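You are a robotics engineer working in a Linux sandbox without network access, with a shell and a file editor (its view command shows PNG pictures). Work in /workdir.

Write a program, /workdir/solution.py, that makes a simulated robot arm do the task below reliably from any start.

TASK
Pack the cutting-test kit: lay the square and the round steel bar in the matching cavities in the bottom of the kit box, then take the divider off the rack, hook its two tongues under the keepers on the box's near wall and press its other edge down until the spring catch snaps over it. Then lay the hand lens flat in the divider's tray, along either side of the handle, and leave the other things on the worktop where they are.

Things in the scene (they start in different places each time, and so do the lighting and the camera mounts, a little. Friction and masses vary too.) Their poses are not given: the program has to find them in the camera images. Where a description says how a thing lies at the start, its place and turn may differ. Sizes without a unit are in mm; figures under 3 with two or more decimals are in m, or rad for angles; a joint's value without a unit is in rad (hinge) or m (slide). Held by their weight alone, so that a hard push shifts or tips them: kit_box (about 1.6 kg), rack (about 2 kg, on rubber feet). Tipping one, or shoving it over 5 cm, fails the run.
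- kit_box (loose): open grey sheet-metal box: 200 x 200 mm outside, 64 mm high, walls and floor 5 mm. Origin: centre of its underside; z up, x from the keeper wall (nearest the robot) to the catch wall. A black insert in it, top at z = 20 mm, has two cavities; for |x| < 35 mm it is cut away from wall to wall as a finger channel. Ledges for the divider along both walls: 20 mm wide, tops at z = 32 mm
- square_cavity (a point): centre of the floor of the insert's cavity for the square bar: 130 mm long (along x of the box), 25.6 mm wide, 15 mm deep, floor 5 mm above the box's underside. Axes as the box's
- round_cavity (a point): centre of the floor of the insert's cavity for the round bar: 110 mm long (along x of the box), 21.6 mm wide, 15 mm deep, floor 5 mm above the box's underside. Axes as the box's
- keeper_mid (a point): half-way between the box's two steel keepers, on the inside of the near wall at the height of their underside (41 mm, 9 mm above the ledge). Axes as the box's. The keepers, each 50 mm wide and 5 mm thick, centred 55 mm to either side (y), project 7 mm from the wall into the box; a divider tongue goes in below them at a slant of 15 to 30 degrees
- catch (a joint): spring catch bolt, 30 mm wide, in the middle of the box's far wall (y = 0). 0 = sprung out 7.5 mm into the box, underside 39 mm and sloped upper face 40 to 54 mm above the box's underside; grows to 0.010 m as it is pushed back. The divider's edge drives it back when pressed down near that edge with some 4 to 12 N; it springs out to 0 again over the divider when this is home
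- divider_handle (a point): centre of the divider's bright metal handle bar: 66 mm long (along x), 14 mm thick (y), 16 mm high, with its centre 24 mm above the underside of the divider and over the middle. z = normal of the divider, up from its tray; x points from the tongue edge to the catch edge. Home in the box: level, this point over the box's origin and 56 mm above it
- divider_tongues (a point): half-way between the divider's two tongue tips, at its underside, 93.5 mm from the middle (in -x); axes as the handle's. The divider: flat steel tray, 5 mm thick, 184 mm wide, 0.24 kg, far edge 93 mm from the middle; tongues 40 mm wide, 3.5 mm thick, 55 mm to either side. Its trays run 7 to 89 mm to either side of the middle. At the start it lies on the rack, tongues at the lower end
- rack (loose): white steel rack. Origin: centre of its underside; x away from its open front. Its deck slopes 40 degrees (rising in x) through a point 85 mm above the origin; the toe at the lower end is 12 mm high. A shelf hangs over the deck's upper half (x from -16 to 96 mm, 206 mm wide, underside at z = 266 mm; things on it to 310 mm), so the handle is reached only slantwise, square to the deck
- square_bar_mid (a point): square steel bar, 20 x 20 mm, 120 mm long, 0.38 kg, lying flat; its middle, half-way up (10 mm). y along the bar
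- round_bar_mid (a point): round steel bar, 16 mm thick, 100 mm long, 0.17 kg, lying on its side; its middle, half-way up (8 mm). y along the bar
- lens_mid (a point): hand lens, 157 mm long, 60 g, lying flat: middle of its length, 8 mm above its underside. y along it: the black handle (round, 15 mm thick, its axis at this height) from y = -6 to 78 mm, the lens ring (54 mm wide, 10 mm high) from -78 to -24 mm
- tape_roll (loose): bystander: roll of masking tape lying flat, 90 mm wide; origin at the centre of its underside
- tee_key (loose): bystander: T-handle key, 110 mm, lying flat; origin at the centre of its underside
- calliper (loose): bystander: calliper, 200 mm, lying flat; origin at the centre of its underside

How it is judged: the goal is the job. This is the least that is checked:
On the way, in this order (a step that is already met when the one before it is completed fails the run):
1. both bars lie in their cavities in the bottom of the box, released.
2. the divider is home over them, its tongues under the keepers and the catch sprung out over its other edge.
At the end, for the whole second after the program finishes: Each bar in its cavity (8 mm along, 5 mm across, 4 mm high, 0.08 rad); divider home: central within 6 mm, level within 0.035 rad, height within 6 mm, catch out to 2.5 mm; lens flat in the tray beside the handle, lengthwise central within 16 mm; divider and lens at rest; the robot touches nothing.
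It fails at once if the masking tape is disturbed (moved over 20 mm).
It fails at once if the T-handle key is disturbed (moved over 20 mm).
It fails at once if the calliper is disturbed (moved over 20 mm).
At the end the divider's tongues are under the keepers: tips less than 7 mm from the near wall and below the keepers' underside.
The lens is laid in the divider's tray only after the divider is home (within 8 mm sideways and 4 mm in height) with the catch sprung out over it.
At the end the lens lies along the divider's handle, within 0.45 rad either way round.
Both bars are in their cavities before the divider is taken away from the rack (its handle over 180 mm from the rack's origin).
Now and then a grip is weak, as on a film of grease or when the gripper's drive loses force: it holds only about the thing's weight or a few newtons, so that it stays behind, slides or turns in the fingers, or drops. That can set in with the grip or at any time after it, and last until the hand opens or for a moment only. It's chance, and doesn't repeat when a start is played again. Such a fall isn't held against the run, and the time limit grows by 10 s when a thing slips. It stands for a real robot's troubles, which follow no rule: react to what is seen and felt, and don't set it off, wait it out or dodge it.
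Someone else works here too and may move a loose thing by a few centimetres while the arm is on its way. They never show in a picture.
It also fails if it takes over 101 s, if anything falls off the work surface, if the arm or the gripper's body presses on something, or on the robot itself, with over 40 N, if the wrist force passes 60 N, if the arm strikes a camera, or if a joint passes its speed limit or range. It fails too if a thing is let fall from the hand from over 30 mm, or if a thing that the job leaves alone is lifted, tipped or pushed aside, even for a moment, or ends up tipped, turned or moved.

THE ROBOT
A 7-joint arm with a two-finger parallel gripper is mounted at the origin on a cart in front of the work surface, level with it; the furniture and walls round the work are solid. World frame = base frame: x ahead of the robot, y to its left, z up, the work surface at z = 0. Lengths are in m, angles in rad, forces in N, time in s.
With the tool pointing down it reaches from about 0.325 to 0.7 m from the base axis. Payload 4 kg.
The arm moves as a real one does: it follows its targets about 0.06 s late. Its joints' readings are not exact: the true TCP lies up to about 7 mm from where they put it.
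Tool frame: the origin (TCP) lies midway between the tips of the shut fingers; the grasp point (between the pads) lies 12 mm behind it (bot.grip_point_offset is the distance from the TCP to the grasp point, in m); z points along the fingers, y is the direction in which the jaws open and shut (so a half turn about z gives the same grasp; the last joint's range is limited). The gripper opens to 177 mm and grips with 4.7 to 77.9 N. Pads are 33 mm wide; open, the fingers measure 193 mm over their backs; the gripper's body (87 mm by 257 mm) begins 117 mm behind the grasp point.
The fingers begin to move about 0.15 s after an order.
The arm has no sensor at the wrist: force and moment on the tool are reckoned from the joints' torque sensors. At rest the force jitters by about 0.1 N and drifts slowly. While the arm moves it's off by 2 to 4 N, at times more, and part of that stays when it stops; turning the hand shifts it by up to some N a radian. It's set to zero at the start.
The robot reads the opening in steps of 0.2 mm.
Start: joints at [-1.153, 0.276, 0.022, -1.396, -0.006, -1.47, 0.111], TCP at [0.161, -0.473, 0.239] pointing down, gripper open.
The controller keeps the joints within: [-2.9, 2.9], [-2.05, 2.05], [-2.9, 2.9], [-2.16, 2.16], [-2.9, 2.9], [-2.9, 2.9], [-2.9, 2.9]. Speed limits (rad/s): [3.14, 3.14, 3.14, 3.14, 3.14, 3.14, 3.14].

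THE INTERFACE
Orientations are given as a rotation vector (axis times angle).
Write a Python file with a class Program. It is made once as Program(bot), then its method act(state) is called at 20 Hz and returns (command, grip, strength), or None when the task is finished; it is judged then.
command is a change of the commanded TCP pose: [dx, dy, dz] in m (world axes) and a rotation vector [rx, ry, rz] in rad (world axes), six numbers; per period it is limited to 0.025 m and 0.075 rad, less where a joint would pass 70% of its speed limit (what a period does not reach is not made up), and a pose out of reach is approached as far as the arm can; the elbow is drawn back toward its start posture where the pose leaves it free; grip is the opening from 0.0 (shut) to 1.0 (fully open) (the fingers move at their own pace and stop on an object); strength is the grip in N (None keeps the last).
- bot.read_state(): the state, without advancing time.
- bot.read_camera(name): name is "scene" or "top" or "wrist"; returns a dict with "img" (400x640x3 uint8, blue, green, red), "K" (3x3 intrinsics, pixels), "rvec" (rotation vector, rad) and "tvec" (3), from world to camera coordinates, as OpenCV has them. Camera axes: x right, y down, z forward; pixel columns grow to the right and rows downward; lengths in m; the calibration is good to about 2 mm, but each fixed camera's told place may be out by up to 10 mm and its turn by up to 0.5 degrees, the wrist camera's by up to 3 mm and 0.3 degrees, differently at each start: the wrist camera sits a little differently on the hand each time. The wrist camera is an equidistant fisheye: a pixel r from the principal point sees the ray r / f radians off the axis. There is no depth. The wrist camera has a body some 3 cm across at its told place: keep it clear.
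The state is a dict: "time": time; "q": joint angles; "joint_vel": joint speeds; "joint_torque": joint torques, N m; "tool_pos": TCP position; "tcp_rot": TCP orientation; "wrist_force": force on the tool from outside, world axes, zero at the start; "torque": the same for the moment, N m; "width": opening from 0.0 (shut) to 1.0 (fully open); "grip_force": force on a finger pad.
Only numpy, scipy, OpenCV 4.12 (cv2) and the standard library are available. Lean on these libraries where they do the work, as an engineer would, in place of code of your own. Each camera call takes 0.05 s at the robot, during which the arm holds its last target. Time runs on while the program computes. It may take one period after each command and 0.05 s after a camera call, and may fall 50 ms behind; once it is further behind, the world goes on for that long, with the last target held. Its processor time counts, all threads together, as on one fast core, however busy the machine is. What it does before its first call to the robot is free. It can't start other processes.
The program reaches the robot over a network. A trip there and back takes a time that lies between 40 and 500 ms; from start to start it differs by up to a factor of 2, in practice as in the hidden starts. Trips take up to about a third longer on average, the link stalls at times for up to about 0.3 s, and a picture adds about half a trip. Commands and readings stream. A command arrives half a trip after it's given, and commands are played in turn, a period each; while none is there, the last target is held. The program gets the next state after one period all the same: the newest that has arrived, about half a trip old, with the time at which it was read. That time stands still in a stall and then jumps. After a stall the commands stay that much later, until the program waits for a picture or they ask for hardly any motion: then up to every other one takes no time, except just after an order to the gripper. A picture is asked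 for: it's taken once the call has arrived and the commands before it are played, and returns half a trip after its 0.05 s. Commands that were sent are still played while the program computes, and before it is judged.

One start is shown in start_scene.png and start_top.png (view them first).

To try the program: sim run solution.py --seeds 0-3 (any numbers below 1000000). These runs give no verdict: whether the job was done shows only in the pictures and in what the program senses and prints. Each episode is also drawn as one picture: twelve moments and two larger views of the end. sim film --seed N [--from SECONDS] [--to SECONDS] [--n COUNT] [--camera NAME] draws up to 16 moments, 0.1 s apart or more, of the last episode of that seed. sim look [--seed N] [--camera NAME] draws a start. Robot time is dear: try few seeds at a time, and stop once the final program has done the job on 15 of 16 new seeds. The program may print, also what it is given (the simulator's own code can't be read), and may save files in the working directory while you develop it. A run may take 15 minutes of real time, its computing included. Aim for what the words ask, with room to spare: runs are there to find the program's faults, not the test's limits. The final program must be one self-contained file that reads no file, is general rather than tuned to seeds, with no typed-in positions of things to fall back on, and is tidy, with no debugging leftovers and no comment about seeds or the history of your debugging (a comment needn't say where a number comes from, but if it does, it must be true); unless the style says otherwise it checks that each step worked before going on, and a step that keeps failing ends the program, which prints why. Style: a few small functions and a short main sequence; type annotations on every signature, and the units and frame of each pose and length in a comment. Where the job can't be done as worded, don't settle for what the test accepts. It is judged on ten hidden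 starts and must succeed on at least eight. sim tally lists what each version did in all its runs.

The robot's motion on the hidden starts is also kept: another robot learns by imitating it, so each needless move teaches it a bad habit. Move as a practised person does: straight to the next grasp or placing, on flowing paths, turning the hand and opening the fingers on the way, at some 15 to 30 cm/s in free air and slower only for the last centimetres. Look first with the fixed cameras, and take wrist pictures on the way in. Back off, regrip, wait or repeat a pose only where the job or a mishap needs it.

```bash
cd /workdir; ls -la; sim --help; nproc; python3 -c "import scipy,numpy,sys;print(scipy.__version__,numpy.__version__,sys.version)"
```

View /workdir/start_scene.png

View /workdir/start_top.png

```text
total 720
drwxr-xr-x  3 agent agent   4096 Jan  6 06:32 .
drwxr-xr-x 23 root  root    4096 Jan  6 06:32 ..
drwxr-xr-x  2 agent agent   4096 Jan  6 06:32 pics
-rw-r--r--  1 agent agent 345125 Jan  1  1970 start_scene.png
-rw-r--r--  1 agent agent 372821 Jan  1  1970 start_top.png
usage: sim [-h] {run,look,film,tally} ...

positional arguments:
  {run,look,film,tally}

options:
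  -h, --help            show this help message and exit
4
1.16.1 2.3.5 3.13.15 (main, Aug  5 2026, 12:25:43) [GCC 15.3.0]
```

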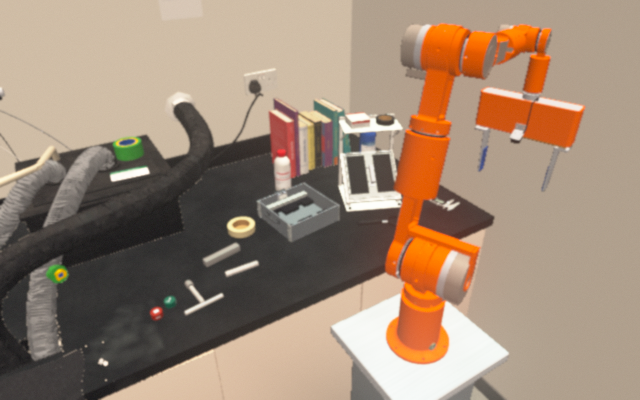

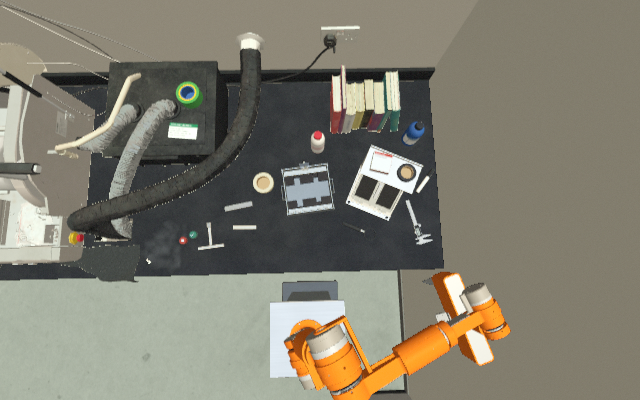

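```bash
cd /workdir; for c in run look film tally; do sim $c --help; done; ls pics; sim tally; for s in 0 1 2 3; do sim look --seed $s --camera top; done; sim look --seed 0 --camera wrist; ls pics; python3 -c "import cv2, matplotlib; print(cv2.__version__)"
```

```text
usage: sim run [-h] [--seeds SEEDS] [--film] program

positional arguments:
  program

options:
  -h, --help     show this help message and exit
  --seeds SEEDS
  --film
usage: sim look [-h] [--seed SEED] [--camera CAMERA]

options:
  -h, --help       show this help message and exit
  --seed SEED
  --camera CAMERA
usage: sim film [-h] [--seed SEED] [--from START] [--to STOP] [--n N]
                [--camera CAMERA]

options:
  -h, --help       show this help message and exit
  --seed SEED
  --from START
  --to STOP
  --n N
  --camera CAMERA
usage: sim tally [-h] [program]

positional arguments:
  program

options:
  -h, --help  show this help message and exit
no runs yet
picture: /workdir/pics/look_1.png
picture: /workdir/pics/look_2.png
picture: /workdir/pics/look_3.png
picture: /workdir/pics/look_4.png
picture: /workdir/pics/look_5.png
look_1.png
look_2.png
look_3.png
look_4.png
look_5.png
Traceback (most recent call last):
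  File "<string>", line 1, in <module>
    import cv2, matplotlib; print(cv2.__version__)
    ^^^^^^^^^^^^^^^^^^^^^^
ModuleNotFoundError: No module named 'matplotlib'
```

```bash
cd /workdir; python3 -c "
import cv2,numpy as np
ims=[cv2.imread(f'pics/look_{i}.png') for i in range(1,5)]
print(ims[0].shape)
cv2.imwrite('v.png',np.vstack([np.hstack(ims[:2]),np.hstack(ims[2:])]))"
```

View /workdir/v.png

View /workdir/pics/look_5.png

```text
(400, 640, 3)
```

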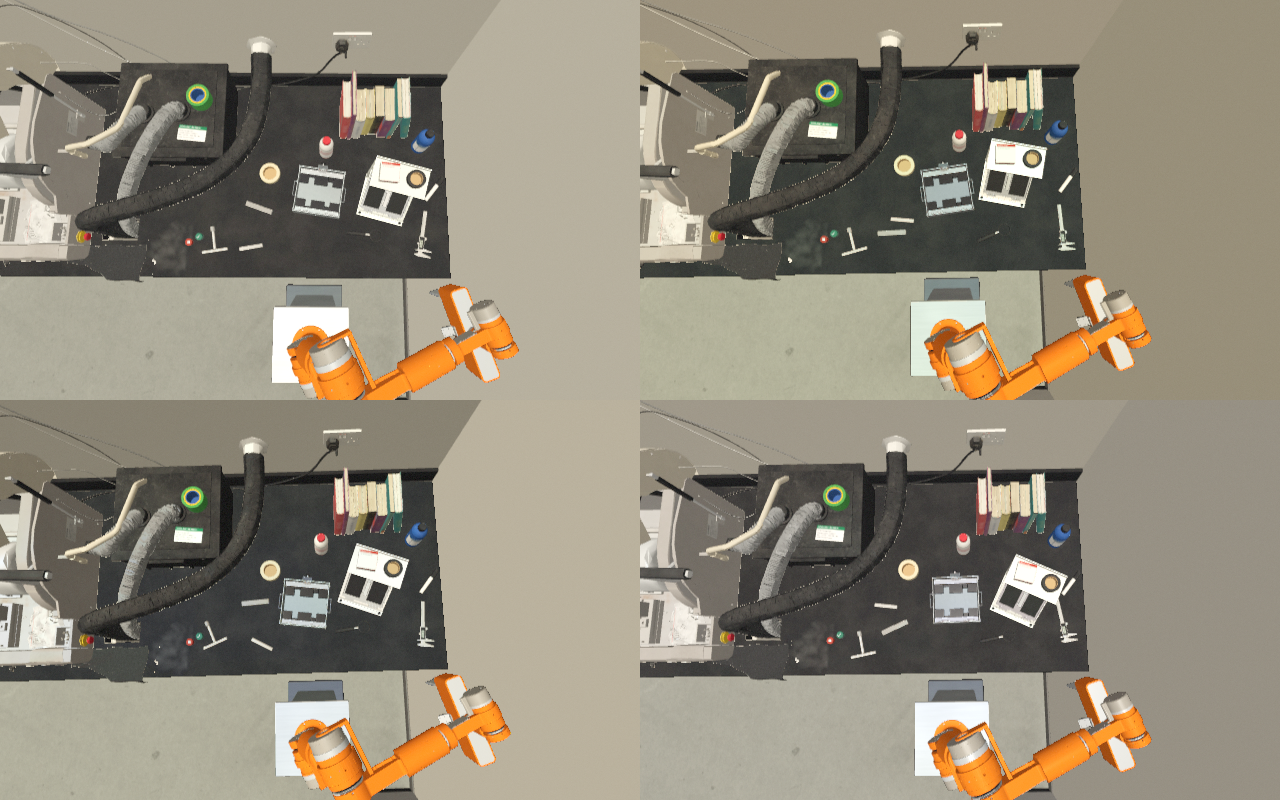

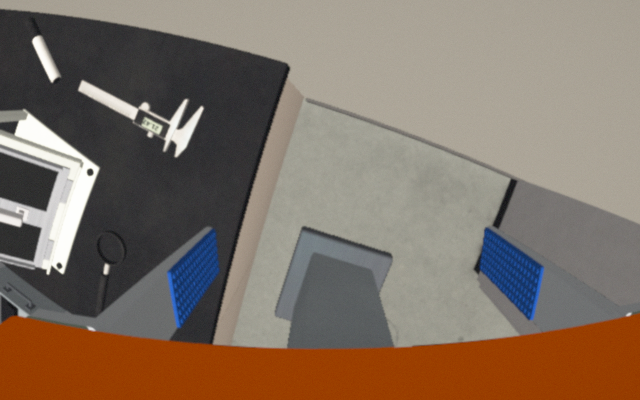

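```bash
cd /workdir; mkdir -p d; cat > dump.py <<'E'
import numpy as np, pickle, time, os
class Program:
    def __init__(s,bot):
        s.bot=bot
        st=bot.read_state()
        d={'st':st}
        for n in ('top','scene','wrist'):
            d[n]=bot.read_camera(n); print(n,bot.read_state()['time'])
        k=len([f for f in os.listdir('/workdir/d') if f.startswith('s')])
        pickle.dump(d,open(f'/workdir/d/s{int(time.time()*1000)%100000000}.pk','wb'))
        print(st,bot.grip_point_offset,[a for a in dir(bot) if a[0]!='_'])
        for n in ('top','scene','wrist'): print({k:v for k,v in d[n].items() if k!='img'})
    def act(s,st): return None
E
time sim run dump.py --seeds 0-1; ls d pics
```

```text
seed 0: ran (1.79 s)
  peaks (forces smoothed over 0.04 s; joint_speed as a share of its limit): {'wrist_N': 0.03, 'joint_speed': 0.0}
  printed:
    top 0.1333
    scene 0.2917
    wrist 0.4583
    {'time': 0.0, 'q': array([-1.15152491,  0.27572538,  0.02608721, -1.40003596, -0.00405119,
           -1.46777361,  0.11199205]), 'joint_vel': array([-0.00327102, -0.0015338 , -0.00254149,  0.00023092,  0.00095603,
            0.00480139,  0.00086342]), 'joint_torque': array([ 1.15829152e-01, -2.84999886e+01, -9.17503168e-01,  1.15862286e+01,
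           -9.97725429e-01,  9.09007684e-03,  1.50705150e-02]), 'tool_pos': array([ 0.16418094, -0.471482  ,  0.23685295]), 'tcp_rot': array([-2.55579023e+00,  1.82072244e+00,  1.98166972e-04]), 'wrist_force': array([0., 0., 0.]), 'torque': array([-0.00192778, -0.00124696, -0.00289968]), 'grip_force': 0.0, 'width': 0.9998647125140925} 0.0115 ['MotionError', 'grip_point_offset', 'read_camera', 'read_state']
    {'K': array([[329.82926889,   0.        , 320.52060567],
           [  0.        , 329.82926889, 199.1879185 ],
           [  0.        ,   0.        ,   1.        ]]), 'rvec': array([ 2.14296311, -2.14315402,  0.16529851]), 'tvec': array([-0.03863666,  0.60969825,  1.3762    ])}
    {'K': array([[456.36708068,   0.        , 318.00977719],
           [  0.        , 456.36708068, 199.19899132],
           [  0.        ,   0.        ,   1.        ]]), 'rvec': array([ 1.14162983, -2.09182369,  1.14581638]), 'tvec': array([0.23869274, 0.33611795, 1.10363307])}
    {'K': array([[366.06410563,   0.        , 327.96484382],
           [  0.        , 366.06410563, 209.32679665],
           [  0.        ,   0.        ,   1.        ]]), 'rvec': array([-0.51120222,  3.0423785 ,  0.35446852]), 'tvec': array([0.01548246, 0.45620405, 0.58157714])}
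seed 1: ran (1.88 s)
  peaks (forces smoothed over 0.04 s; joint_speed as a share of its limit): {'wrist_N': 0.03, 'joint_speed': 0.0}
  printed:
    top 0.1417
    scene 0.3333
    wrist 0.5333
    {'time': 0.0, 'q': array([-1.15151008,  0.27573898,  0.02606652, -1.40005072, -0.004047  ,
           -1.46773437,  0.11196273]), 'joint_vel': array([-0.00282734, -0.00040702,  0.00324714,  0.00285569,  0.00133688,
            0.00249836,  0.00173266]), 'joint_torque': array([ 1.16552337e-01, -2.84946074e+01, -9.14916237e-01,  1.15926343e+01,
           -9.92931941e-01,  1.11568276e-02,  1.49862601e-02]), 'tool_pos': array([ 0.16418339, -0.471489  ,  0.23684105]), 'tcp_rot': array([-2.55581694e+00,  1.82069560e+00,  1.84189386e-04]), 'wrist_force': array([0., 0., 0.]), 'torque': array([ 0.00286143, -0.00654683,  0.00193695]), 'grip_force': 0.0, 'width': 0.9998647125140925} 0.0115 ['MotionError', 'grip_point_offset', 'read_camera', 'read_state']
    {'K': array([[329.82926889,   0.        , 320.52060567],
           [  0.        , 329.82926889, 199.1879185 ],
           [  0.        ,   0.        ,   1.        ]]), 'rvec': array([ 2.1351773 , -2.17602778,  0.14187207]), 'tvec': array([-0.0395174 ,  0.57248553,  1.38287885])}
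    {'K': array([[456.36708068,   0.        , 318.00977719],
           [  0.        , 456.36708068, 199.19899132],
           [  0.        ,   0.        ,   1.        ]]), 'rvec': array([ 1.18650034, -2.06067457,  1.1500838 ]), 'tvec': array([0.2747024 , 0.35180599, 1.09145587])}
    {'K': array([[366.06410563,   0.        , 327.96484382],
           [  0.        , 366.06410563, 209.32679665],
           [  0.        ,   0.        ,   1.        ]]), 'rvec': array([-0.51120828,  3.04237862,  0.35446749]), 'tvec': array([0.01548102, 0.45620536, 0.58157391])}
2 run
d:
s17208340.pk
s17209002.pk

pics:
look_1.png
look_2.png
look_3.png
look_4.png
look_5.png

real	0m15.108s
user	0m0.070s
sys	0m0.016s
```

```bash
cd /workdir; cat > u.py <<'E'
import numpy as np, cv2, pickle, glob
from scipy.spatial.transform import Rotation as Rot
np.set_printoptions(precision=4,suppress=True,linewidth=160)
def campose(c):
    R=Rot.from_rotvec(np.ravel(c['rvec'])).as_matrix(); return R.T,-R.T@np.ravel(c['tvec'])
def proj(c,P,fish=False):
    R=Rot.from_rotvec(np.ravel(c['rvec'])).as_matrix(); p=P@R.T+np.ravel(c['tvec']); K=c['K']
    r=np.hypot(p[...,0],p[...,1])+1e-12
    s=np.arctan2(r,p[...,2])/r if fish else 1/p[...,2]
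    return np.stack([K[0,0]*p[...,0]*s+K[0,2],K[1,1]*p[...,1]*s+K[1,2]],-1)
def ortho(c,x0,x1,y0,y1,z,res,fish=False):
    X,Y=np.meshgrid(np.arange(x1,x0,-res),np.arange(y1,y0,-res),indexing='ij')
    uv=proj(c,np.stack([X,Y,X*0+z],-1),fish).astype(np.float32)
    return cv2.remap(c['img'],uv[...,0],uv[...,1],cv2.INTER_CUBIC)
E
python3 -c "
from u import *
o=[]
for f in sorted(glob.glob('d/s*.pk')):
    d=pickle.load(open(f,'rb'))
    for n in ('top','scene'): print(campose(d[n])[1])
    R,p=campose(d['wrist']); Rt=Rot.from_rotvec(d['st']['tcp_rot']).as_matrix()
    print(Rt, Rt.T@R, Rt.T@(p-d['st']['tool_pos']))
    o=[ortho(d[n],.25,.85,-.6,.55,0,.00075) for n in ('top','scene')]
cv2.imwrite('v.png',(255*(np.vstack(o)/255)**.7).astype(np.uint8))
"
```

View /workdir/v.png

```text
[ 0.3888 -0.0454  1.4451]
[-0.5142  0.6057  0.8713]
[[ 0.3267 -0.9451  0.002 ]
 [-0.9451 -0.3267  0.003 ]
 [-0.0022 -0.0028 -1.    ]] [[-0.0001 -0.9738 -0.2275]
 [ 1.     -0.0003  0.0008]
 [-0.0008 -0.2274  0.9738]] [ 0.0778 -0.014  -0.2246]
[ 0.394  -0.0362  1.4528]
[-0.5321  0.5862  0.8725]
[[ 0.3267 -0.9451  0.002 ]
 [-0.9451 -0.3267  0.003 ]
 [-0.0022 -0.0028 -1.    ]] [[-0.0001 -0.9738 -0.2274]
 [ 1.     -0.0003  0.0008]
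 [-0.0008 -0.2274  0.9738]] [ 0.0778 -0.014  -0.2246]
```

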